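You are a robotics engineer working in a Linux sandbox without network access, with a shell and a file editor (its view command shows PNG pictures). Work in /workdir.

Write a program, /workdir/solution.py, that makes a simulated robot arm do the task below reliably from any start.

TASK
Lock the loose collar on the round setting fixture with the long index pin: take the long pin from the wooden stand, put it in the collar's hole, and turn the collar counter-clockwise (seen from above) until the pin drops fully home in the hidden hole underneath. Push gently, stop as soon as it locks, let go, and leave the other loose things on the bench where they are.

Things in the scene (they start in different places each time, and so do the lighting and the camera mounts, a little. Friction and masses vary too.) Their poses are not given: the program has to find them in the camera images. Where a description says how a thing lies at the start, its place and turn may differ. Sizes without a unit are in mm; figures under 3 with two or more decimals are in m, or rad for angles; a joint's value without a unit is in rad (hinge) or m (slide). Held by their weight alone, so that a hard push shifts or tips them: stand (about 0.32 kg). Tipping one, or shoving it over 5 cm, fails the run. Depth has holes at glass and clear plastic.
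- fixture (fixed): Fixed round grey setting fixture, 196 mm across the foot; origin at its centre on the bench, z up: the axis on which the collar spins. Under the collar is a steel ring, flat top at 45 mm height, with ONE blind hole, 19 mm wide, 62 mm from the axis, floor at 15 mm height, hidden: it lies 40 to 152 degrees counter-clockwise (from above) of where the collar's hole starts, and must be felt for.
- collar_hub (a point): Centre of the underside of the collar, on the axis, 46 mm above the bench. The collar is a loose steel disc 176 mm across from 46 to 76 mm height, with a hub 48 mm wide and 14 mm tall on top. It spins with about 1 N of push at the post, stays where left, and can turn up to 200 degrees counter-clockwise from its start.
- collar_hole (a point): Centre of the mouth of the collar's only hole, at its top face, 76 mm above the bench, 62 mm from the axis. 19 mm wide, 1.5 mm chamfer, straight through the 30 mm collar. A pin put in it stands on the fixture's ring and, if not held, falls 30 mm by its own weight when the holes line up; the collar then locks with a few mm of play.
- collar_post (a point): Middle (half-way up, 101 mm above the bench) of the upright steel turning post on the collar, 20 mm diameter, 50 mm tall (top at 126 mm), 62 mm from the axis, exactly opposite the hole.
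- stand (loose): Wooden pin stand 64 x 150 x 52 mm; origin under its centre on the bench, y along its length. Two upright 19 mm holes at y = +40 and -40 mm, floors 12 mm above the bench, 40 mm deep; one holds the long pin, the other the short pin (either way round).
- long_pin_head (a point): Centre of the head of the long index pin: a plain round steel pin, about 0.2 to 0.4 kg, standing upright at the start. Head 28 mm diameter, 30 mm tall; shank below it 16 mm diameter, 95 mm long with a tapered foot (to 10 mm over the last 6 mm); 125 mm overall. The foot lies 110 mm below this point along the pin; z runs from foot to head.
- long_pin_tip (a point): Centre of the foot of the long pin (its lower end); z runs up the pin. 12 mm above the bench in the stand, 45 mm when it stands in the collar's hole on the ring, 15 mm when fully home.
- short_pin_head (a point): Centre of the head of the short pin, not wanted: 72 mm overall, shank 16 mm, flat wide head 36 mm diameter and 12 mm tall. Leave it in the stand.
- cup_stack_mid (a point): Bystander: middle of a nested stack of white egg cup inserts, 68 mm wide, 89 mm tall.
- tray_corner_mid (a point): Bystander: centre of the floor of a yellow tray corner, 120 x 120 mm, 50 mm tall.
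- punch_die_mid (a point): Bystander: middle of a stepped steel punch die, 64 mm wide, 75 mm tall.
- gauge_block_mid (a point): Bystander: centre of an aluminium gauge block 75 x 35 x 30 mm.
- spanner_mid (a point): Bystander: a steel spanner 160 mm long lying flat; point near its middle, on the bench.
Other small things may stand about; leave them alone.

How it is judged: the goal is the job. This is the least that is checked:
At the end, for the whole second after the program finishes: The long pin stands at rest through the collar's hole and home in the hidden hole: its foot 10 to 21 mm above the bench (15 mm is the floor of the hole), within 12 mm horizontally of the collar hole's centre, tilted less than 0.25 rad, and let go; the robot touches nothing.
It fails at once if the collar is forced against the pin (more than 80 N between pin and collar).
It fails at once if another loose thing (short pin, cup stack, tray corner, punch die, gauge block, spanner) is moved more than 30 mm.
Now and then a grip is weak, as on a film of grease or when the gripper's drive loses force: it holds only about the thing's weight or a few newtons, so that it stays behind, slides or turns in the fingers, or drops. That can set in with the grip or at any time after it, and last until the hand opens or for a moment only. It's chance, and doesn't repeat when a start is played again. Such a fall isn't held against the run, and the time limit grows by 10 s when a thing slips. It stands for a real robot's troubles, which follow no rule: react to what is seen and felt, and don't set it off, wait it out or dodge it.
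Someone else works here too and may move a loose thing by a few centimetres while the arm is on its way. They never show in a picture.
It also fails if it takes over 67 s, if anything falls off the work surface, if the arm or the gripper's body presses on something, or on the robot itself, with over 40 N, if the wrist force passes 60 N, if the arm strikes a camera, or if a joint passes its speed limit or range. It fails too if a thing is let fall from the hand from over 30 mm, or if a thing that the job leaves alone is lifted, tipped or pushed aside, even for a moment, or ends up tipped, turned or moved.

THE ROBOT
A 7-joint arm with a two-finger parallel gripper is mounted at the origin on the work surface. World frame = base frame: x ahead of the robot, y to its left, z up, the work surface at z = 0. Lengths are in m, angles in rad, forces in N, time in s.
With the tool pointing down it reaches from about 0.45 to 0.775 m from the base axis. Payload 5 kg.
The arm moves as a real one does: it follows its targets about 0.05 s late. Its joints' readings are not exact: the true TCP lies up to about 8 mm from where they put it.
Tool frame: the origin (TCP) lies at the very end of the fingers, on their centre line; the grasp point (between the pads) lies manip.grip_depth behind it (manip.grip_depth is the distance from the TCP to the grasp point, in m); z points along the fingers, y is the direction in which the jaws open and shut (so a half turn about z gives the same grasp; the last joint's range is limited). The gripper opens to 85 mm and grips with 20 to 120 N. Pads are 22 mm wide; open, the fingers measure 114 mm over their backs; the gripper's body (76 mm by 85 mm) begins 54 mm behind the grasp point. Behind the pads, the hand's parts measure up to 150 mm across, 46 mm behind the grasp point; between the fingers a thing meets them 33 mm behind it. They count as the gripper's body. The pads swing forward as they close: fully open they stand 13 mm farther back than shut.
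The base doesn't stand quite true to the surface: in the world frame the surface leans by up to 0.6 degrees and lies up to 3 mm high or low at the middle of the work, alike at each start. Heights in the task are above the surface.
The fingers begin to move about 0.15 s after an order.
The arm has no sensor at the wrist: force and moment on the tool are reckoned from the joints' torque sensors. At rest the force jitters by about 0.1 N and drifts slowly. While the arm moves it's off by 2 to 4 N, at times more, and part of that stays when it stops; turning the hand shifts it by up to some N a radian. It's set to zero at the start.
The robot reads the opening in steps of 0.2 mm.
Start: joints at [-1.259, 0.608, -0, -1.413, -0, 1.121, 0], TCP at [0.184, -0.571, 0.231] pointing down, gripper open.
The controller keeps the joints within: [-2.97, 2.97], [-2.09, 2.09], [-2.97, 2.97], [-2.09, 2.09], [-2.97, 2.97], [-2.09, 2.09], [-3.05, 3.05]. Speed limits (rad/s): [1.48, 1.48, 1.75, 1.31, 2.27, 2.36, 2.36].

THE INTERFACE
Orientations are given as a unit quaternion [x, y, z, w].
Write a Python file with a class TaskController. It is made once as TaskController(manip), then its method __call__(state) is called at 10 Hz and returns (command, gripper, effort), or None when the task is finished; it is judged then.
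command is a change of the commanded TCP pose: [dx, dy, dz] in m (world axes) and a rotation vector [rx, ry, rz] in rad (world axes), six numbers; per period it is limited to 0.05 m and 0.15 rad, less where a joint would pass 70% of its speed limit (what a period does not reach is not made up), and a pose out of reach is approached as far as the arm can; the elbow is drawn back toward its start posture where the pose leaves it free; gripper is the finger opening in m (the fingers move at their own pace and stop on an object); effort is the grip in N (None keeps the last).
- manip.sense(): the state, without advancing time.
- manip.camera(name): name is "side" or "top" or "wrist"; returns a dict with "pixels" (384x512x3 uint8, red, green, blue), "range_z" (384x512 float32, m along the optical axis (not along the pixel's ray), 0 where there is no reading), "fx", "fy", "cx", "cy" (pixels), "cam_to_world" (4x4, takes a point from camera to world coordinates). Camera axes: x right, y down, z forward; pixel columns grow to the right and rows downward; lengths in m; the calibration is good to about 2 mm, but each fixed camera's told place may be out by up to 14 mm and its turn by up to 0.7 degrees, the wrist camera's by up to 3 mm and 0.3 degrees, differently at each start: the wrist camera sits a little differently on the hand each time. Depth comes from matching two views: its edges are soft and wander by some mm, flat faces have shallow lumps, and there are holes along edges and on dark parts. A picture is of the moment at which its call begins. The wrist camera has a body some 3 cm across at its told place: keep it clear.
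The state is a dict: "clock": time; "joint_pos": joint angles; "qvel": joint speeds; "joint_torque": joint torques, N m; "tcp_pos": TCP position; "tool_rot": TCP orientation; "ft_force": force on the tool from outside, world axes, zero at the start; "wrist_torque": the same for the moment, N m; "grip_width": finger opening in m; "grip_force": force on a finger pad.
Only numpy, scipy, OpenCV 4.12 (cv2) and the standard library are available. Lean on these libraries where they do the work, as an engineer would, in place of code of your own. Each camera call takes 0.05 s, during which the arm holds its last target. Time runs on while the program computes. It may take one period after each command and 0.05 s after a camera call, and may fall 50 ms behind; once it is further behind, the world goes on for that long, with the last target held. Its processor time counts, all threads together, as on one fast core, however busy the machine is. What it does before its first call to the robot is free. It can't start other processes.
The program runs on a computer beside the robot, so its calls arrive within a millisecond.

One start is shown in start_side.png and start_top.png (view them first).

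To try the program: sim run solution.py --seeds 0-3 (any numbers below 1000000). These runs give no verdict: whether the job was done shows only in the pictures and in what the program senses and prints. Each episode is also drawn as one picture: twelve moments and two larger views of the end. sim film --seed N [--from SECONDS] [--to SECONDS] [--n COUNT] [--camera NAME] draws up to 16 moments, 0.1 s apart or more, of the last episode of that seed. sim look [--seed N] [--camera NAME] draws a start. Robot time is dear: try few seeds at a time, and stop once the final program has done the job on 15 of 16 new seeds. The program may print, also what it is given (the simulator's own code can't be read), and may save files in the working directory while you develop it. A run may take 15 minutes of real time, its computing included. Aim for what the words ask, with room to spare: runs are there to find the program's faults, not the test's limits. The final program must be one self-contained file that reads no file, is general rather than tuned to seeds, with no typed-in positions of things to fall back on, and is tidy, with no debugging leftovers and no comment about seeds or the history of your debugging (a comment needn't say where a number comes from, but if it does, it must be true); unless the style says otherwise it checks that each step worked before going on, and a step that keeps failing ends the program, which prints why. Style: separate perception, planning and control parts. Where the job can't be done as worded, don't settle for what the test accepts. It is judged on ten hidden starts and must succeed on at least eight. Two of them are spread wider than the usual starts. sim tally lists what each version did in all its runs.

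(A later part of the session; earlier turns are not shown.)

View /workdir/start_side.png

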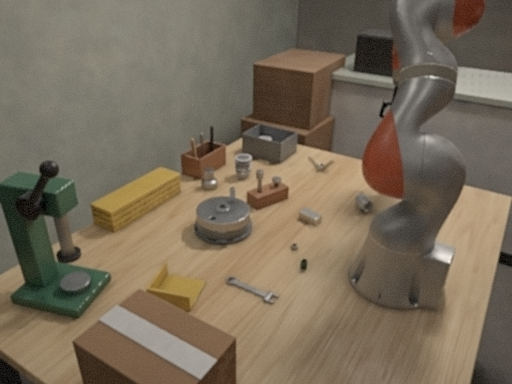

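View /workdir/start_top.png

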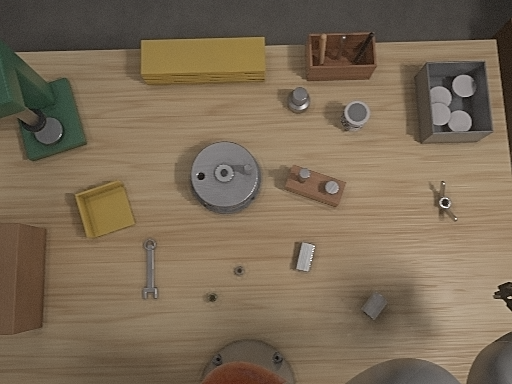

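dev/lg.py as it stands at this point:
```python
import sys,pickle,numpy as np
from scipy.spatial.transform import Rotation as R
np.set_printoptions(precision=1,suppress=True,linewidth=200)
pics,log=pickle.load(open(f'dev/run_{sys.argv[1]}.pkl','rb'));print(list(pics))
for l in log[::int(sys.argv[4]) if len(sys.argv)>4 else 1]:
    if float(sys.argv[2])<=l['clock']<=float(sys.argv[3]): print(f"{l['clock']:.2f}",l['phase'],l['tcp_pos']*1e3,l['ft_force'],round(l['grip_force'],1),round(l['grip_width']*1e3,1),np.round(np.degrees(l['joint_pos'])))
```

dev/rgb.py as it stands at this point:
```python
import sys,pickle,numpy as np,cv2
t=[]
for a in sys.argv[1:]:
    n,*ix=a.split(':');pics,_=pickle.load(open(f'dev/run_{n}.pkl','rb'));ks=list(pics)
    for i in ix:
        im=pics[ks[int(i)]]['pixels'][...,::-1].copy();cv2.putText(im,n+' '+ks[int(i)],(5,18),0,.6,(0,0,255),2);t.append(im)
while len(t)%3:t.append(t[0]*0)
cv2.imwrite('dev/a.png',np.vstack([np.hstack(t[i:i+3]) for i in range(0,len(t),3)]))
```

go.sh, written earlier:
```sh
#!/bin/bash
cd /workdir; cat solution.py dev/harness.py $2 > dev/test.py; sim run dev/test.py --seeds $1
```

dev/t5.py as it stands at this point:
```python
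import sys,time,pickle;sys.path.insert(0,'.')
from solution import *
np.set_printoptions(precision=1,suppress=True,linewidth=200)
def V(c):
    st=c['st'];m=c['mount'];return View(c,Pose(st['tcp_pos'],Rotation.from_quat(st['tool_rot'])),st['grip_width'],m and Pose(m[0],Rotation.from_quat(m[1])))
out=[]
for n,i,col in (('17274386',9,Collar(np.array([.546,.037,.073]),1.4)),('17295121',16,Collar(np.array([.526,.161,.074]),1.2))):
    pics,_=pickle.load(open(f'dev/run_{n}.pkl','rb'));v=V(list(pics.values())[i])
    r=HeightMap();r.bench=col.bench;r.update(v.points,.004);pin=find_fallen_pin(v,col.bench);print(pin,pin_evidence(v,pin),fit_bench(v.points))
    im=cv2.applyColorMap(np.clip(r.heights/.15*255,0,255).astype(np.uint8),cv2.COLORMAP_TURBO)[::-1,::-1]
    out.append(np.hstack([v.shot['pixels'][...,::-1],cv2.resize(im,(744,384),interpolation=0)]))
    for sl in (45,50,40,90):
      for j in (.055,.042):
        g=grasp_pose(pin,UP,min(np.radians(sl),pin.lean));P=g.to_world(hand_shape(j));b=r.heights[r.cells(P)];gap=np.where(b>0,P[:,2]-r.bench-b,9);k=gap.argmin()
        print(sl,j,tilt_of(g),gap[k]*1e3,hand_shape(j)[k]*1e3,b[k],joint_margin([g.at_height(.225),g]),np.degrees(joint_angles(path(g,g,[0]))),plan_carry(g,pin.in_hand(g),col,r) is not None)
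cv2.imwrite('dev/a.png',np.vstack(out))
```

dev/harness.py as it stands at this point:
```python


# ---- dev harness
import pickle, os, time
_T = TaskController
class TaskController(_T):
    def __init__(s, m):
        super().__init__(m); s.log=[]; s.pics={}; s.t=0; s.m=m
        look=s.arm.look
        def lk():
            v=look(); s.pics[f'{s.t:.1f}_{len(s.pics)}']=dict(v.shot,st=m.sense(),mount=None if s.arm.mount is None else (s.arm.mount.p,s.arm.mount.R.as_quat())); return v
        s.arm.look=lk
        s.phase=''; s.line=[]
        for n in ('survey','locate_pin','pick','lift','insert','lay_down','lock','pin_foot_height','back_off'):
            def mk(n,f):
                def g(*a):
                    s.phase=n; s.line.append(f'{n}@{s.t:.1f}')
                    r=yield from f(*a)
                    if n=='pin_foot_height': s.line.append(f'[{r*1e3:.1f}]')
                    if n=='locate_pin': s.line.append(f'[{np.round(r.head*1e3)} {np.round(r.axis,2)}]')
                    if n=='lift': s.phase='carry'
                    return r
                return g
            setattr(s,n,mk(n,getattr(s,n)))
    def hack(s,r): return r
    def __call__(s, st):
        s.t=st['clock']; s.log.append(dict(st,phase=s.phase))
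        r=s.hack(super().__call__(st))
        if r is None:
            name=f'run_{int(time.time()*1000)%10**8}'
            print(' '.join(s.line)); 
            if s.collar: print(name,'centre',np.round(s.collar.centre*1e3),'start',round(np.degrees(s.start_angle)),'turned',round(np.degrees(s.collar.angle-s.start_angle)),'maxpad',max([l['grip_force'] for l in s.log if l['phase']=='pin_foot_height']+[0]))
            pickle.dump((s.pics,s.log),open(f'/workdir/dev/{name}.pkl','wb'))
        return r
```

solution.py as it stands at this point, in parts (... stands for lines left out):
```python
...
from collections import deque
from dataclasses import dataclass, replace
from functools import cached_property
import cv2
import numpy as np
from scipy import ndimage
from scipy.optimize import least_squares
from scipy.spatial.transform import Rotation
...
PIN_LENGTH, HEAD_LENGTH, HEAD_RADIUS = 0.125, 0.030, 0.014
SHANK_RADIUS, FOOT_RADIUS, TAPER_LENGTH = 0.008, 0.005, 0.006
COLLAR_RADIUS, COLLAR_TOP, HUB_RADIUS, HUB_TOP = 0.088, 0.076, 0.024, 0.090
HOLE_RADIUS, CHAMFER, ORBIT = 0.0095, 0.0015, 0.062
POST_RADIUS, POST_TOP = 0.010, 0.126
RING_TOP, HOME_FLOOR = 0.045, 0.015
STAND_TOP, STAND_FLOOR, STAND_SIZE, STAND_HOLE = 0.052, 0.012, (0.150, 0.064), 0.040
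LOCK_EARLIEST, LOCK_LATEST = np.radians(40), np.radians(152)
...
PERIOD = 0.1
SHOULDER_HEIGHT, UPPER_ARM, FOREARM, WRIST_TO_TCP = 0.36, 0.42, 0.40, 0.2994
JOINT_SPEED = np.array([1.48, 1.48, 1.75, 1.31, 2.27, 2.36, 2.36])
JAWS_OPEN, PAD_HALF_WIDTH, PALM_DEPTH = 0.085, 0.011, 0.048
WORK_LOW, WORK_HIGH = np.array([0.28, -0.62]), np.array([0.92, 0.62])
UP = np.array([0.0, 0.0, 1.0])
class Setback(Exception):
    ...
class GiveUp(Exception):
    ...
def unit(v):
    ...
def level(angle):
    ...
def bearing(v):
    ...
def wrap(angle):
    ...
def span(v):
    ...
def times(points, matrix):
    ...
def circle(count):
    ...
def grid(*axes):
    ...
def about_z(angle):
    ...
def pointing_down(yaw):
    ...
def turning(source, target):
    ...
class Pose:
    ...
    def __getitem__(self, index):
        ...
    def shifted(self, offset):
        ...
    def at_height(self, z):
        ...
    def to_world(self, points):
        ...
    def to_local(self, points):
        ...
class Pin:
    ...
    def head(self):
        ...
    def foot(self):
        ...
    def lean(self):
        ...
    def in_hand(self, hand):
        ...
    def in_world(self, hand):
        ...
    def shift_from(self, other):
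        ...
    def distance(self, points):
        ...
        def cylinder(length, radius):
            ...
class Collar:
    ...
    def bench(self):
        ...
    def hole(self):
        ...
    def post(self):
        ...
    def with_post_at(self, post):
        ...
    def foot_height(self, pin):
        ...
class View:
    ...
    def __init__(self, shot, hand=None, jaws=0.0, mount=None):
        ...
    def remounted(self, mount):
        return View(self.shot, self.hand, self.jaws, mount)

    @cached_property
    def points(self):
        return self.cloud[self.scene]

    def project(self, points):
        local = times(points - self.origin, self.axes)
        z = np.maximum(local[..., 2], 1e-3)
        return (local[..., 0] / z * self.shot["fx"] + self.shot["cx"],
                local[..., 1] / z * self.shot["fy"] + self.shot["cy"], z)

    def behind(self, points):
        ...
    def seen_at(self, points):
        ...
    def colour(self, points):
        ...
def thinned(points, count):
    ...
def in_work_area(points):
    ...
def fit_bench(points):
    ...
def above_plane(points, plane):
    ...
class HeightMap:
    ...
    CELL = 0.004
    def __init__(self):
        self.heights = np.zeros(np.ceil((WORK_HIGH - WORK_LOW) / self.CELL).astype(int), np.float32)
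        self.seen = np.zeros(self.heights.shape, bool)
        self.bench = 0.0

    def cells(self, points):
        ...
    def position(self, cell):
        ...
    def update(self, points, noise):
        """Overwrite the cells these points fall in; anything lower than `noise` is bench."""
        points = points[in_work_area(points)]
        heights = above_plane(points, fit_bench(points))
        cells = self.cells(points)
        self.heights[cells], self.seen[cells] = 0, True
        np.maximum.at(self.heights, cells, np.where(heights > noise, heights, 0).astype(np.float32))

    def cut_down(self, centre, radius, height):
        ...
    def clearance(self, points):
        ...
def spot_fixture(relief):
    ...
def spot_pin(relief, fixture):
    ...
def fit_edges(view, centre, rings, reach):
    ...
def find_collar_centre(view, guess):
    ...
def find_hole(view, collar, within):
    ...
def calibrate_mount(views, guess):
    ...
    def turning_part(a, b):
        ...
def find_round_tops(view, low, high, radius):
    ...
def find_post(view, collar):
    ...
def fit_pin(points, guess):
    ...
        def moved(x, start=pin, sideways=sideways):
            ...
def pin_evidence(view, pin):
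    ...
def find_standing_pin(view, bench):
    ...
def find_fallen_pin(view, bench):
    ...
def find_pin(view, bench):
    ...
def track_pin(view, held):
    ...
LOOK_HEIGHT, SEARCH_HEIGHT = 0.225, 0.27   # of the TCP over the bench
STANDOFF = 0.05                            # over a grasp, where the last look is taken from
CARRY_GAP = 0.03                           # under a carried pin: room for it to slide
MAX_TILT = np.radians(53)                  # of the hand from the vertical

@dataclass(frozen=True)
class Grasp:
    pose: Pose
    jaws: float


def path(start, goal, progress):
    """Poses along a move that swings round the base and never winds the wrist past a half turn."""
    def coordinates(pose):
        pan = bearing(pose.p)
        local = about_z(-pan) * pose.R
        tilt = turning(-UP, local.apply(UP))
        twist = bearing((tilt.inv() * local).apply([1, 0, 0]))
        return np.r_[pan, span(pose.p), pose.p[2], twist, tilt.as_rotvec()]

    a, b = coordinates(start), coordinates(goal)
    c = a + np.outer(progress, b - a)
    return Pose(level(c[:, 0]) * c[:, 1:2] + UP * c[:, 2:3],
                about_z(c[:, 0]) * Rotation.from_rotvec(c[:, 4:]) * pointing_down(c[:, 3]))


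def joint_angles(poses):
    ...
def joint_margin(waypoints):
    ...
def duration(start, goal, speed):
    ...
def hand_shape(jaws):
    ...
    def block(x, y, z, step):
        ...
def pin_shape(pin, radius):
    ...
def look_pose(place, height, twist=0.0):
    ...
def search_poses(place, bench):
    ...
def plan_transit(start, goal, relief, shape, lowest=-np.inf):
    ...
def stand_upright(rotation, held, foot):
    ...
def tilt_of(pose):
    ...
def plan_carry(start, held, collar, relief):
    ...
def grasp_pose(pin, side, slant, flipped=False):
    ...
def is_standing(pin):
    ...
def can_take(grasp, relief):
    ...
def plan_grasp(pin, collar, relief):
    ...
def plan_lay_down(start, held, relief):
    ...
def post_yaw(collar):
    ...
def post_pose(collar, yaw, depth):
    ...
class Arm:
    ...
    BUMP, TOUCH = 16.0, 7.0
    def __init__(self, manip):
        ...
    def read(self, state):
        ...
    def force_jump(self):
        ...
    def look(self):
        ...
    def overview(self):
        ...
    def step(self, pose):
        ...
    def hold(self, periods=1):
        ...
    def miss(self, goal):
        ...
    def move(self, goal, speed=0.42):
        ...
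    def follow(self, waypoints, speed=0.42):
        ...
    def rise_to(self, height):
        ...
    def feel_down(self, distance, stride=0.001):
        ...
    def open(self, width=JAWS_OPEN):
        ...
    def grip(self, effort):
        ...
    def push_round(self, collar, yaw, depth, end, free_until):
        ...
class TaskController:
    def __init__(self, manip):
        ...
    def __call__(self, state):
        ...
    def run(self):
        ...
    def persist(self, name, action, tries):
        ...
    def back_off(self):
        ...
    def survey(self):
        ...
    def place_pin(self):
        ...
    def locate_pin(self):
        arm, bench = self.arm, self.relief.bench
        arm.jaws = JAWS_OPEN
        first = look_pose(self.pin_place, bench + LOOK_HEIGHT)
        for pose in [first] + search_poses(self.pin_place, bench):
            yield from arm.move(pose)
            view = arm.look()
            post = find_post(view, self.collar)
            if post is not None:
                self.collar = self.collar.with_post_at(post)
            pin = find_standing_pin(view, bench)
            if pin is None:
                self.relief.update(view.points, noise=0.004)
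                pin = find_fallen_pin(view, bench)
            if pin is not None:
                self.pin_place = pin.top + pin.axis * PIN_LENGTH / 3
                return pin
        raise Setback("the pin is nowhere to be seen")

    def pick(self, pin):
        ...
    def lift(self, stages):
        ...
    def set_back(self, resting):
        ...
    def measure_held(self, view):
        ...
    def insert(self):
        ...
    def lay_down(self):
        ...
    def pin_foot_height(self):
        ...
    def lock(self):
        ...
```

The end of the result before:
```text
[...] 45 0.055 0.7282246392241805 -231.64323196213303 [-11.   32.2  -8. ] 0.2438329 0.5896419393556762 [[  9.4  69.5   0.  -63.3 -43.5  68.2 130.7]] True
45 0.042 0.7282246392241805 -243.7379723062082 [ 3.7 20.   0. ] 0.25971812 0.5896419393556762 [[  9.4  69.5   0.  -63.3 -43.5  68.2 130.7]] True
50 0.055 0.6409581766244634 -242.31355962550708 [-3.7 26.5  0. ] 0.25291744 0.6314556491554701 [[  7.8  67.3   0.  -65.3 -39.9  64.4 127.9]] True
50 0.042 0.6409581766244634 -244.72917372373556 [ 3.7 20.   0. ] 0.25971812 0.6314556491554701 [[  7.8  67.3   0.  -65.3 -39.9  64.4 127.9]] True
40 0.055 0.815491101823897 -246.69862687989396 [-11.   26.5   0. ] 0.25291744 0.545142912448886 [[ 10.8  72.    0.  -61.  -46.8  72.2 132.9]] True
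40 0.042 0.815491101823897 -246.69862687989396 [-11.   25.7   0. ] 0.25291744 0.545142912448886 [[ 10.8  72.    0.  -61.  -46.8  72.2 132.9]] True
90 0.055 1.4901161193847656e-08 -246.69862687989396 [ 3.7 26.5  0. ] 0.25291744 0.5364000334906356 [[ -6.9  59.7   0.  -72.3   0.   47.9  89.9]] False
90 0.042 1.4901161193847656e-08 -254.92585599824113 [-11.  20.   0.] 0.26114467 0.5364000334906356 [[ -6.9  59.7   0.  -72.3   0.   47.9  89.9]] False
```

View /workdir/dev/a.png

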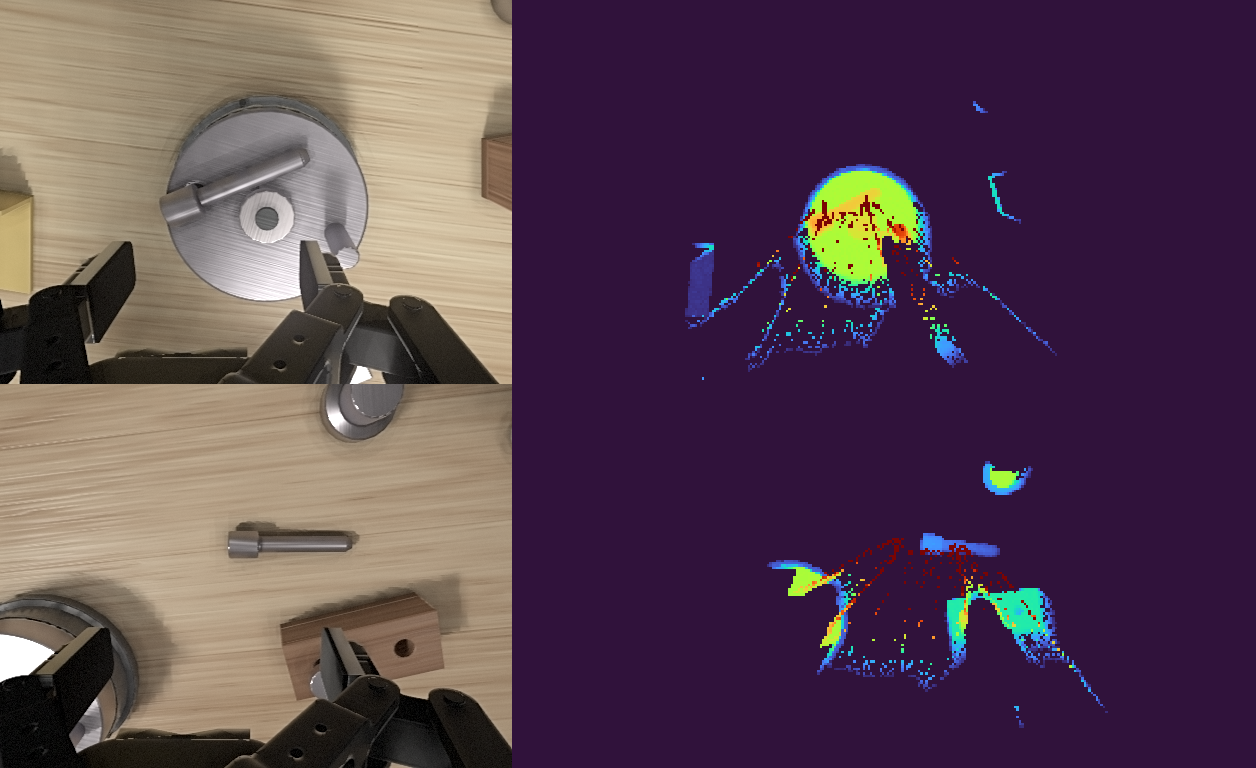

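```bash
cd /workdir; cat > dev/ed.py <<'E'
s=open('/workdir/solution.py').read()
def rep(a,b):
    global s
    assert s.count(a)==1,a
    s=s.replace(a,b)
def between(a,b,new):
    global s
    i=s.index(a);j=s.index(b,i);s=s[:i]+new+s[j:]
def save(): open('/workdir/solution.py','w').write(s)
E
python3 - <<'E'
import sys;sys.path.insert(0,'dev')
from ed import *
rep('''    def project(self, points):''','''    @property
    def firm_points(self):
        """Scene points clear of the depth that is smeared round the hand and across edges."""
        near_hand = cv2.dilate(((self.depth > 0) & ~self.scene).astype(np.uint8), np.ones((21, 21)))
        box = np.ones((3, 3))
        step = cv2.dilate(self.depth, box) - cv2.erode(np.where(self.depth > 0, self.depth, np.inf), box)
        return self.cloud[self.scene & (near_hand == 0) & (step < 0.008)]

    def project(self, points):''')
rep("self.relief.update(view.points, noise=0.004)","self.relief.update(view.firm_points, noise=0.004)")
rep('''        self.seen = np.zeros(self.heights.shape, bool)
''','')
rep("self.heights[cells], self.seen[cells] = 0, True","self.heights[cells] = 0")
between('''def path(start''','''    a, b = coordinates''','''def coordinates(pose):
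    """Pan, reach and height of a pose, then the hand's twist and tilt as seen along the arm."""
    pan = bearing(pose.p)
    local = about_z(-pan) * pose.R
    tilt = turning(-UP, local.apply(UP))
    twist = bearing((tilt.inv() * local).apply([1, 0, 0]))
    return np.r_[pan, span(pose.p), pose.p[2], twist, tilt.as_rotvec()]


def path(start, goal, progress):
    """Poses along a move that swings round the base and never winds the wrist past a half turn."""
''')
rep("first = look_pose(self.pin_place, bench + LOOK_HEIGHT)","first = look_pose(self.pin_place, bench + LOOK_HEIGHT, np.clip(coordinates(arm.target)[3], -2.5, 2.5))")
save()
E
sed -i 's/r.update(v.points/r.update(v.firm_points/' dev/t5.py; OMP_NUM_THREADS=1 python3 dev/t5.py
sed -i "s/pickle.dump((s.pics,s.log)/s.log[0]['relief']=s.relief.heights; pickle.dump((s.pics,s.log)/" dev/harness.py
dev/go.sh 4-7 dev/drop.py
```

```text
Pin(top=array([0.5, 0.1, 0.1]), axis=array([ 0.5, -0.9, -0. ])) (np.float64(0.9888888888888889), np.float64(0.0), np.float64(1.0)) [ 0. -0. -0.]
45 0.055 0.7437491949169752 1.4016330381886877 [-11.   26.5   0. ] 0.077414505 0.3508581080609783 [[ 31.4  48.6   0.  -98.  -57.3  53.5 136.8]] True
45 0.042 0.7437491949169752 -169.85619901220912 [ 11. -20.   0.] 0.26356748 0.3508581080609783 [[ 31.4  48.6   0.  -98.  -57.3  53.5 136.8]] True
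50 0.055 0.6564827323172592 1.7421320220487035 [-11.   43.5   0. ] 0.077074006 0.3488176069178073 [[ 29.3  46.8   0.  -98.3 -52.9  49.9 131.6]] True
50 0.042 0.6564827323172592 -171.32398131916256 [ 11. -20.   0.] 0.26356748 0.3488176069178073 [[ 29.3  46.8   0.  -98.3 -52.9  49.9 131.6]] True
40 0.055 0.8310156575166918 1.4016330381886877 [-11.   26.5   0. ] 0.077414505 0.35475430072030645 [[ 33.3  50.8   0.  -97.3 -60.9  57.3 141.3]] True
40 0.042 0.8310156575166918 -168.501777716342 [ 11. -20.   0.] 0.26356748 0.35475430072030645 [[ 33.3  50.8   0.  -97.3 -60.9  57.3 141.3]] True
90 0.055 2.1073424255447017e-08 0.29493869748282997 [-11.   43.5   0. ] 0.0785212 0.4335695957670085 [[ 11.   43.1   0.  -93.8   0.   43.2  72.6]] False
90 0.042 2.1073424255447017e-08 -141.03412060532406 [ 20. -21. -45.] 0.26485026 0.4335695957670085 [[ 11.   43.1   0.  -93.8   0.   43.2  72.6]] False
Pin(top=array([ 0.7, -0.1,  0. ]), axis=array([-0.1, -1. , -0.1])) (np.float64(1.0), np.float64(0.0), np.float64(1.0)) [ 0. -0. -0.]
45 0.055 0.7282246392241805 46.93282392475018 [ -80.   80. -220.] 0.077561915 0.5896419393556762 [[  9.4  69.5   0.  -63.3 -43.5  68.2 130.7]] True
45 0.042 0.7282246392241805 46.93282392475018 [ -80.   80. -220.] 0.077561915 0.5896419393556762 [[  9.4  69.5   0.  -63.3 -43.5  68.2 130.7]] True
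50 0.055 0.6409581766244634 46.46490598427261 [ 22.   0. -62.] 0.029181145 0.6314556491554701 [[  7.8  67.3   0.  -65.3 -39.9  64.4 127.9]] True
50 0.042 0.6409581766244634 46.46490598427261 [ 22.   0. -62.] 0.029181145 0.6314556491554701 [[  7.8  67.3   0.  -65.3 -39.9  64.4 127.9]] True
40 0.055 0.815491101823897 29.56440776549102 [ -80.   80. -220.] 0.077230506 0.545142912448886 [[ 10.8  72.    0.  -61.  -46.8  72.2 132.9]] True
40 0.042 0.815491101823897 29.56440776549102 [ -80.   80. -220.] 0.077230506 0.545142912448886 [[ 10.8  72.    0.  -61.  -46.8  72.2 132.9]] True
90 0.055 1.4901161193847656e-08 37.4429090727933 [ -7.3   0.  -62. ] 0.030775903 0.5364000334906356 [[ -6.9  59.7   0.  -72.3   0.   47.9  89.9]] False
90 0.042 1.4901161193847656e-08 37.4429090727933 [ -7.3   0.  -62. ] 0.030775903 0.5364000334906356 [[ -6.9  59.7   0.  -72.3   0.   47.9  89.9]] False
seed 4: ran (50.27 s, 1.62 s of it while the program computed)
  peaks (forces smoothed over 0.04 s; joint_speed as a share of its limit): {'wrist_N': 10.69, 'joint_speed': 0.57}
  printed:
    DROP at 13.2917 [596.  16. 211.]
    Setback in putting the pin in the collar: the pin dropped from the fingers
    Done: the pin is home and the collar is locked.
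    survey@0.0 locate_pin@5.4 [[ 626. -296.  122.] [-0.   -0.01 -1.  ]] pick@7.2 lift@10.0 back_off@13.8 locate_pin@14.9 [[527. 260.   9.] [-0.81  0.58 -0.01]] pick@16.1 lift@24.1 insert@28.6 locate_pin@34.4 [[554. 100. 152.] [ 0.01  0.01 -1.  ]] lock@35.8 pin_foot_height@35.8 [44.8] pin_foot_height@47.8 [14.6]
    run_17432813 centre [546.  37.  73.] start 80 turned 64 maxpad 5.1301950216293335
seed 5: ran (57.63 s, 1.38 s of it while the program computed)
  peaks (forces smoothed over 0.04 s; joint_speed as a share of its limit): {'wrist_N': 10.31, 'joint_speed': 0.52}
  printed:
    DROP at 12.7583 [582. -85. 211.]
    Setback in putting the pin in the collar: the pin dropped from the fingers
    Done: the pin is home and the collar is locked.
    survey@0.0 locate_pin@5.7 [[ 542. -224.  123.] [ 0.02 -0.01 -1.  ]] pick@7.5 lift@10.4 back_off@13.3 locate_pin@14.4 [[704.  20.  15.] [-0.91 -0.4  -0.07]] pick@14.7 lift@22.6 lay_down@23.2 locate_pin@28.9 [[656. -79.  15.] [-0.13 -0.99 -0.05]] pick@29.2 lift@34.9 insert@38.8 locate_pin@44.4 [[548. 221. 153.] [ 0.01 -0.01 -1.  ]] lock@45.6 pin_foot_height@45.6 [44.7] pin_foot_height@55.1 [14.5]
    run_17444033 centre [526. 161.  74.] start 69 turned 76 maxpad 4.9857451021671295
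seed 6: ran (45.35 s, 1.05 s of it while the program computed)
  peaks (forces smoothed over 0.04 s; joint_speed as a share of its limit): {'wrist_N': 9.66, 'joint_speed': 0.59}
  printed:
    DROP at 13.2833 [566. -15. 215.]
    Setback in putting the pin in the collar: the pin dropped from the fingers
    Done: the pin is home and the collar is locked.
    survey@0.0 locate_pin@5.7 [[ 529. -274.  127.] [ 0.02 -0.02 -1.  ]] pick@7.6 lift@10.4 back_off@13.8 locate_pin@14.9 [[534. 174.  92.] [ 0.22 -0.97 -0.06]] pick@15.2 lift@22.3 insert@26.1 locate_pin@31.9 [[503. 194. 156.] [ 0.01 -0.02 -1.  ]] lock@33.1 pin_foot_height@33.1 [44.4] pin_foot_height@43.0 [14.4]
    run_17427735 centre [509. 128.  78.] start 93 turned 81 maxpad 5.040392428636551
seed 7: ran (56.84 s, 1.84 s of it while the program computed)
  peaks (forces smoothed over 0.04 s; joint_speed as a share of its limit): {'wrist_N': 7.37, 'joint_speed': 0.61}
  printed:
    Setback in putting the pin in the collar: the grip was weak and the pin has been set back
    DROP at 22.075 [587. -90. 214.]
    Setback in putting the pin in the collar: the pin dropped from the fingers
    Done: the pin is home and the collar is locked.
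    survey@0.0 locate_pin@5.5 [[ 542. -394.  126.] [ 0.02 -0.02 -1.  ]] pick@7.7 lift@10.5 back_off@14.8 locate_pin@15.9 [[ 543. -394.  126.] [ 0.   -0.02 -1.  ]] pick@16.2 lift@19.0 back_off@22.6 locate_pin@23.7 [[556. 100.  91.] [ 0.17 -0.98 -0.05]] pick@24.0 lift@31.1 insert@34.9 locate_pin@40.6 [[533.  92. 155.] [ 0.01 -0.01 -1.  ]] lock@41.8 pin_foot_height@41.8 [44.5] pin_foot_height@54.4 [14.6]
    run_17450687 centre [531.  29.  77.] start 87 turned 120 maxpad 4.225286990404129
seed 4 drawn, picture: /workdir/pics/film_24_4.png
seed 5 drawn, picture: /workdir/pics/film_24_5.png
seed 6 drawn, picture: /workdir/pics/film_24_6.png
seed 7 drawn, picture: /workdir/pics/film_24_7.png
4 run
```

View /workdir/pics/film_24_4.png

```bash
cd /workdir; python3 dev/lg.py 17450687 10.2 15.2;  python3 dev/lg.py 17432813 20.5 34.5 2; python3 dev/rgb.py 17432813:9:10:11:12:15:16:17:18:19
```

View /workdir/dev/a.png

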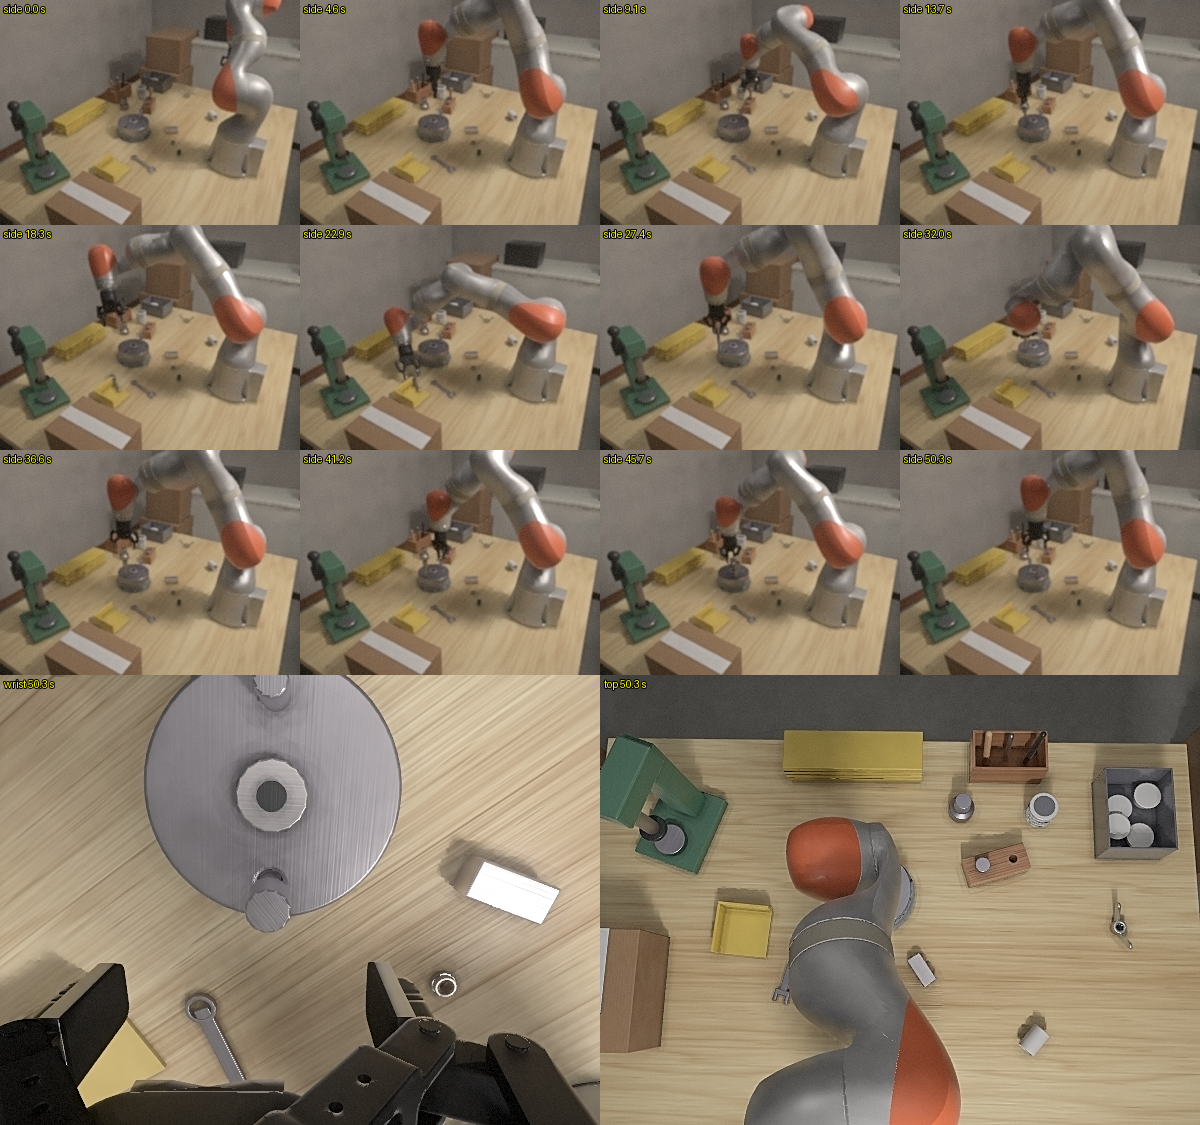

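```text
['3.5_0', '5.5_1', '7.7_2', '8.4_3', '9.7_4', '10.5_5', '11.2_6', '12.1_7', '12.9_8', '13.4_9', '13.9_10', '14.4_11', '16.2_12', '16.9_13', '18.2_14', '19.0_15', '19.6_16', '20.5_17', '20.5_18', '24.0_19', '27.9_20', '30.5_21', '31.1_22', '31.6_23', '31.6_24', '34.9_25', '35.6_26', '36.1_27', '39.1_28', '41.8_29', '41.8_30', '42.8_31', '55.3_32']
10.20 pick [ 542.8 -394.   106.4] [-1.1  1.1  0.9] 0.0 51.0 [-34.  51.  -3. -72.   3.  56.  -1.]
10.30 pick [ 542.8 -394.   106.4] [-0.9  1.1  0.9] 0.0 35.7 [-34.  51.  -3. -72.   3.  56.  -1.]
10.40 pick [ 542.8 -394.1  106.5] [-1.6  1.2  3.7] 44.8 27.0 [-34.  51.  -3. -72.   2.  56.  -1.]
10.50 pick [ 542.8 -394.1  106.5] [-1.7  1.5  4. ] 44.8 27.0 [-34.  51.  -3. -72.   2.  56.  -1.]
10.77 lift [ 542.7 -393.9  108.2] [-1.1  0.6 -1.7] 44.4 27.0 [-34.  51.  -3. -72.   2.  56.  -1.]
10.87 lift [ 542.6 -393.9  113.9] [-1.1  0.1 -3.3] 44.4 27.0 [-34.  51.  -3. -71.   2.  57.  -1.]
10.97 lift [ 542.7 -394.   121.6] [-0.8  1.  -2.9] 44.4 27.0 [-34.  50.  -3. -71.   2.  57.  -1.]
11.07 lift [ 542.8 -394.1  127. ] [-0.9  0.9 -1.9] 44.4 27.0 [-34.  50.  -3. -71.   2.  58.  -1.]
11.17 lift [ 542.8 -394.   128.5] [-0.7  0.2 -2. ] 44.4 27.0 [-34.  50.  -3. -71.   2.  58.  -1.]
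11.38 lift [ 542.6 -393.9  130.8] [-0.4  0.1 -3.5] 44.4 27.0 [-34.  49.  -2. -71.   2.  58.  -1.]
11.47 lift [ 542.5 -393.9  139.8] [-0.7  0.4 -2.5] 44.4 27.0 [-34.  49.  -2. -71.   2.  59.  -1.]
11.57 lift [ 542.6 -393.9  154.8] [-0.8 -0.1 -2.8] 44.4 27.0 [-34.  48.  -2. -70.   2.  61.  -1.]
11.68 lift [ 542.7 -394.   172.6] [-0.5  0.6 -3. ] 44.4 27.0 [-34.  47.  -2. -70.   1.  62.  -1.]
11.78 lift [ 542.8 -394.   190.2] [ 0.4  1.1 -2.9] 44.4 27.0 [-35.  45.  -2. -69.   1.  64.  -1.]
11.88 lift [ 542.8 -394.1  204.5] [-0.5  1.  -3.6] 44.4 27.0 [-35.  45.  -2. -68.   1.  66.  -1.]
11.97 lift [ 542.9 -394.1  212.6] [-0.1  1.3 -2.5] 44.3 27.0 [-35.  44.  -2. -68.   1.  67.  -1.]
12.07 lift [ 542.8 -394.1  214.5] [-0.6  0.2 -1.4] 16.3 27.5 [-35.  44.  -2. -68.   1.  67.  -1.]
12.30 lift [ 542.8 -394.   212.2] [-1.1  0.2 -1.9] 48.0 26.6 [-35.  44.  -2. -68.   1.  67.  -1.]
12.40 lift [ 542.8 -394.1  205.1] [-1.5  0.6 -2. ] 48.0 26.6 [-35.  45.  -2. -68.   1.  66.  -1.]
12.50 lift [ 542.9 -394.1  193.7] [-1.6  1.2 -1.4] 48.0 26.6 [-35.  45.  -2. -69.   1.  65.  -0.]
12.60 lift [ 542.9 -394.1  181. ] [-0.2  0.7 -2.2] 48.0 26.6 [-35.  46.  -2. -69.   1.  63.  -0.]
12.70 lift [ 542.9 -394.1  170.1] [-0.7 -0.3 -1.5] 48.0 26.6 [-35.  47.  -2. -70.   1.  62.  -0.]
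12.80 lift [ 542.9 -394.1  163.6] [-0.6 -0.3 -2.7] 48.0 26.6 [-35.  47.  -2. -70.   1.  62.  -0.]
12.90 lift [ 542.9 -394.1  162.1] [-0.4  1.4 -2.3] 48.0 26.6 [-35.  47.  -2. -70.   1.  61.  -0.]
13.14 lift [ 543.1 -394.2  160.2] [-0.7  0.2 -1.8] 48.0 26.6 [-35.  47.  -1. -70.   1.  61.  -0.]
13.24 lift [ 543.1 -394.3  154.4] [-0.5  1.2 -1.9] 48.0 26.6 [-35.  48.  -1. -70.   1.  61.  -0.]
13.34 lift [ 542.9 -394.2  148.8] [-1.4  1.1 -2.8] 48.0 26.6 [-35.  48.  -1. -70.   1.  60.  -0.]
13.44 lift [ 542.9 -394.2  147.1] [-0.9  0.7 -1.7] 48.0 26.6 [-35.  48.  -1. -70.   1.  60.  -0.]
13.59 lift [ 543.1 -394.3  145.2] [-1.   0.3 -2.3] 48.0 26.6 [-35.  48.  -1. -71.   1.  60.  -0.]
13.69 lift [ 543.2 -394.2  139.4] [-2.   0.4 -2.2] 48.0 26.6 [-35.  49.  -1. -71.   1.  59.  -0.]
13.79 lift [ 543.1 -394.1  133.8] [-0.5  0.9 -1.2] 48.0 26.6 [-35.  49.  -1. -71.   1.  59.  -0.]
13.89 lift [ 543.1 -394.   132.1] [-0.9  0.6 -1.8] 48.0 26.6 [-35.  49.  -1. -71.   1.  58.  -0.]
14.12 lift [ 543.3 -394.1  130.2] [-1.6  0.3 -2.1] 48.0 26.6 [-35.  50.  -1. -71.   1.  58.  -0.]
14.22 lift [ 543.3 -394.1  124.4] [-1.9  0.5 -1.4] 48.0 26.6 [-35.  50.  -1. -71.   0.  58.  -0.]
14.32 lift [ 543.1 -393.9  118.8] [-0.4  0.4 -2. ] 48.0 26.6 [-35.  50.  -1. -71.   0.  57.  -0.]
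14.42 lift [ 543.1 -393.8  117.1] [-1.   0.2 -3.1] 48.0 26.6 [-35.  51.  -1. -71.   0.  57.  -0.]
14.57 lift [ 543.2 -393.9  117.3] [-1.2 -0.1 -2.8] 48.0 26.6 [-35.  51.  -1. -71.   0.  57.  -0.]
14.67 lift [ 543.2 -393.9  117.3] [-1.2  0.  -0.5] 0.0 32.6 [-35.  50.  -1. -71.   0.  57.  -0.]
14.77 lift [ 543.3 -393.9  117.4] [-0.9 -0.2 -0.6] 0.0 47.4 [-35.  50.  -1. -71.   0.  57.  -0.]
14.87 back_off [ 543.3 -393.9  117.4] [-1.1 -0.3 -0.6] 0.0 50.0 [-35.  50.  -1. -71.   0.  57.  -0.]
14.97 back_off [ 543.3 -393.9  117.4] [-1.  -0.4 -0.7] 0.0 50.0 [-35.  50.  -1. -71.   0.  57.  -0.]
15.07 back_off [ 543.2 -393.9  119.9] [-0.4  1.3 -0.6] 0.0 50.0 [-35.  50.  -1. -71.   0.  57.   0.]
15.17 back_off [ 543.1 -393.8  128.8] [-1.7  0.5 -1.7] 0.0 50.0 [-35.  50.  -1. -71.   0.  58.   0.]
['3.5_0', '5.4_1', '7.2_2', '8.0_3', '9.2_4', '10.0_5', '10.7_6', '11.7_7', '11.7_8', '15.2_9', '16.1_10', '20.9_11', '23.5_12', '24.1_13', '24.6_14', '24.6_15', '28.6_16', '29.3_17', '29.8_18', '32.9_19', '35.8_20', '35.8_21', '40.5_22', '48.8_23']
20.55 pick [520.4 264.   92.7] [5.8 2.5 1.1] 0.0 85.1 [   0.   67.   23.  -61.   12.   84. -133.]
20.75 pick [520.3 264.   63.8] [ 4.6  3.4 -0.2] 0.0 85.1 [   1.   69.   22.  -60.   12.   83. -134.]
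20.95 pick [520.3 264.   56.1] [3.7 4.4 0.3] 0.0 85.1 [   1.   70.   21.  -60.   13.   82. -135.]
21.20 pick [517.4 266.5  57.1] [5.5 3.4 0.6] 0.0 85.1 [   2.   70.   21.  -60.   13.   82. -135.]
21.40 pick [516.6 267.2  57.3] [4.8 3.4 0.2] 0.0 85.1 [   2.   69.   20.  -61.   14.   82. -135.]
21.60 pick [516.6 267.2  57.3] [4.7 3.7 0.4] 0.0 65.9 [   2.   69.   20.  -61.   14.   82. -136.]
21.80 pick [516.6 267.2  56.6] [5. 4. 1.] 0.0 55.0 [   2.   69.   19.  -61.   15.   82. -136.]
22.00 pick [516.6 267.2  50.1] [ 5.6  4.4 -0. ] 0.0 55.0 [   3.   70.   19.  -60.   15.   82. -136.]
22.20 pick [516.6 267.2  38.5] [5.  4.4 0.8] 0.0 55.0 [   3.   71.   19.  -60.   15.   81. -137.]
22.40 pick [516.6 267.2  26. ] [5.2 4.1 1. ] 0.0 55.0 [   3.   72.   18.  -59.   15.   81. -137.]
22.60 pick [516.5 267.2  16.8] [4.9 3.5 0.4] 0.0 55.0 [   3.   73.   18.  -59.   15.   80. -138.]
22.80 pick [516.5 267.2  14.3] [4.8 4.1 0.2] 0.0 55.0 [   3.   73.   17.  -59.   16.   80. -138.]
23.00 pick [516.6 267.2  12.7] [5.1 4.  0.5] 0.0 55.0 [   4.   73.   17.  -59.   16.   80. -138.]
23.20 pick [516.6 267.2  10.7] [4.5 3.3 1.3] 0.0 55.0 [   4.   74.   17.  -59.   16.   80. -138.]
23.40 pick [516.6 267.2   8.7] [4.3 3.3 0.5] 0.0 55.0 [   4.   74.   17.  -58.   16.   80. -138.]
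23.65 pick [516.6 267.2   7.3] [5.1 3.6 0. ] 0.0 55.0 [   4.   74.   17.  -58.   16.   80. -139.]
23.85 pick [516.6 267.2   7.3] [4.9 3.5 0.1] 0.0 34.2 [   4.   74.   16.  -58.   17.   80. -139.]
24.05 pick [516.6 267.2   7.5] [4.2 2.7 4.4] 68.6 25.7 [   4.   74.   16.  -58.   17.   80. -139.]
24.30 lift [516.5 267.1  14.8] [ 5.   3.7 -3. ] 68.8 25.7 [   4.   73.   16.  -59.   17.   81. -139.]
24.50 lift [516.7 267.2  27.9] [ 4.8  4.  -3.5] 68.8 25.7 [   4.   72.   16.  -59.   17.   81. -138.]
24.92 carry [516.5 267.1  32.1] [ 4.5  3.9 -4.2] 68.8 25.7 [   4.   71.   16.  -60.   17.   81. -138.]
25.12 carry [516.5 267.1  61.2] [ 5.7  4.1 -3.5] 68.8 25.7 [   4.   68.   16.  -61.   18.   83. -137.]
25.32 carry [516.7 267.2 112.9] [ 4.4  2.3 -3. ] 68.8 25.7 [   4.   64.   17.  -62.   18.   86. -135.]
25.52 carry [516.8 267.2 168.4] [ 5.3  3.3 -3.2] 68.8 25.7 [   3.   59.   17.  -62.   19.   90. -133.]
25.72 carry [516.8 267.2 209.3] [ 4.9  3.9 -3.3] 68.8 25.7 [   3.   56.   17.  -61.   20.   93. -131.]
25.92 carry [516.7 267.2 220.7] [ 5.1  4.2 -1.5] 68.8 25.7 [   3.   55.   17.  -61.   20.   94. -131.]
26.12 carry [517.4 265.2 220.4] [ 5.3  4.5 -2.2] 68.8 25.7 [   3.   55.   17.  -62.   20.   93. -131.]
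26.32 carry [520.1 258.4 220.4] [ 4.6  4.4 -2.8] 68.8 25.7 [   4.   52.   16.  -64.   18.   90. -131.]
26.52 carry [524.3 247.3 220.4] [ 4.3  4.  -2.3] 68.8 25.7 [   5.   49.   14.  -68.   16.   86. -130.]
26.72 carry [529.4 232.6 220.4] [ 4.1  3.8 -1.4] 68.8 25.7 [   6.   44.   12.  -73.   13.   80. -129.]
26.92 carry [534.9 215.3 220.3] [ 4.3  4.8 -3.4] 68.8 25.7 [   9.   39.    9.  -78.    9.   73. -126.]
27.12 carry [540.2 196.3 220.3] [ 3.3  4.2 -4. ] 68.8 25.7 [  13.   35.    6.  -84.    3.   65. -121.]
27.32 carry [545.  176.4 220.3] [ 4.6  4.6 -2. ] 68.9 25.7 [  18.   31.    1.  -89.   -4.   58. -114.]
27.52 carry [549.  156.8 220.3] [ 4.   4.8 -2.5] 68.9 25.7 [  25.   29.   -4.  -94.  -13.   53. -104.]
27.72 carry [552.1 138.4 220.3] [ 4.6  4.  -3.8] 68.9 25.7 [ 33.  29. -10. -97. -23.  49. -93.]
27.92 carry [554.4 122.2 220.3] [ 4.5  4.6 -3.3] 68.9 25.7 [  39.   30.  -15. -100.  -32.   48.  -82.]
28.12 carry [555.9 109.1 220.4] [ 3.4  4.8 -3.8] 68.9 25.7 [  45.   31.  -19. -102.  -38.   47.  -74.]
28.32 carry [556.8 100.1 220.4] [ 4.4  4.3 -2.6] 68.9 25.7 [  48.   33.  -22. -103.  -43.   48.  -68.]
28.52 carry [557.2  96.  220.4] [ 4.3  4.3 -3. ] 68.9 25.7 [  49.   34.  -24. -104.  -45.   48.  -65.]
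28.86 insert [557.3  95.7 218.5] [ 3.5  4.2 -3.2] 68.9 25.7 [  50.   34.  -24. -104.  -45.   48.  -65.]
29.06 insert [557.4  95.6 203.7] [ 5.   5.5 -3.2] 68.9 25.7 [  50.   36.  -24. -104.  -45.   46.  -63.]
29.26 insert [557.3  95.6 196.2] [ 3.7  4.6 -4.6] 68.9 25.7 [  50.   37.  -24. -104.  -46.   46.  -62.]
29.56 insert [557.6  95.8 191.1] [ 4.1  3.9 -3.1] 68.9 25.7 [  50.   37.  -24. -104.  -46.   45.  -62.]
29.76 insert [557.7  95.9 186.3] [ 3.6  4.2 -4.2] 68.9 25.7 [  50.   38.  -24. -104.  -46.   45.  -61.]
30.07 insert [557.7  95.9 182.7] [ 4.1  4.9 -2.9] 68.9 25.7 [  50.   38.  -24. -104.  -46.   44.  -61.]
30.27 insert [557.6  95.8 179.4] [ 4.9  5.3 -3.3] 68.9 25.7 [  50.   39.  -25. -104.  -46.   44.  -61.]
30.47 insert [557.7  95.8 178. ] [ 4.6  5.8 -4.3] 68.9 25.7 [  50.   39.  -25. -104.  -46.   44.  -61.]
30.67 insert [557.7  95.8 176.1] [ 4.4  6.4 -3.6] 68.9 25.7 [  50.   39.  -25. -104.  -46.   43.  -60.]
30.87 insert [557.7  95.8 174.1] [ 4.1  5.1 -3.7] 68.9 25.7 [  50.   39.  -25. -104.  -46.   43.  -60.]
31.07 insert [557.7  95.8 172.2] [ 3.6  4.7 -3.7] 68.9 25.7 [  51.   39.  -25. -104.  -46.   43.  -60.]
31.27 insert [557.7  95.8 170.3] [ 4.4  4.6 -4. ] 68.9 25.7 [  51.   40.  -25. -104.  -46.   43.  -60.]
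31.47 insert [557.7  95.8 168.2] [ 3.4  4.1 -3. ] 68.9 25.7 [  51.   40.  -25. -104.  -46.   43.  -60.]
31.67 insert [557.7  95.8 165.3] [ 4.4  4.2 -3. ] 68.9 25.7 [  51.   40.  -25. -105.  -46.   42.  -60.]
31.87 insert [557.7  95.8 162.4] [ 4.3  4.1 -3.5] 68.9 25.7 [  51.   41.  -25. -105.  -46.   42.  -59.]
32.07 insert [557.7  95.8 159.5] [ 2.7  4.1 -2.5] 68.9 25.7 [  51.   41.  -26. -105.  -45.   42.  -59.]
32.27 insert [557.7  95.8 156.7] [ 3.5  4.8 -4.2] 68.9 25.7 [  51.   41.  -26. -105.  -45.   41.  -59.]
32.47 insert [557.7  95.8 153.8] [ 3.6  5.2 -3.5] 68.9 25.7 [  51.   42.  -26. -105.  -45.   41.  -59.]
32.67 insert [557.7  95.8 150.9] [ 3.7  5.4 -2.8] 68.9 25.7 [  51.   42.  -26. -105.  -45.   41.  -59.]
32.87 insert [557.7  95.8 148.1] [ 2.5  4.8 -3.1] 68.9 25.7 [  51.   43.  -26. -105.  -45.   40.  -58.]
33.19 insert [557.7  95.8 147.5] [ 3.3  4.  -0.2] 0.0 31.7 [  51.   43.  -26. -105.  -45.   40.  -58.]
33.39 insert [557.7  95.8 147.6] [ 3.5  4.1 -0.5] 0.0 61.2 [  52.   43.  -26. -105.  -45.   40.  -58.]
33.59 insert [557.7  95.8 147.6] [ 3.6  4.2 -0.6] 0.0 84.9 [  52.   43.  -26. -105.  -45.   40.  -58.]
33.79 insert [557.6  95.7 157.7] [ 4.6  5.  -0.9] 0.0 85.1 [  52.   42.  -26. -105.  -45.   41.  -59.]
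33.99 insert [557.8  95.8 186.2] [ 4.5  5.1 -1.6] 0.0 85.1 [  51.   38.  -26. -104.  -44.   44.  -62.]
34.19 insert [557.8  95.8 213.8] [ 3.7  4.9 -1.1] 0.0 85.1 [  51.   35.  -26. -104.  -44.   46.  -65.]
34.39 insert [557.8  95.8 222.5] [ 4.4  4.7 -1.5] 0.0 85.1 [  51.   34.  -26. -104.  -44.   47.  -66.]
```

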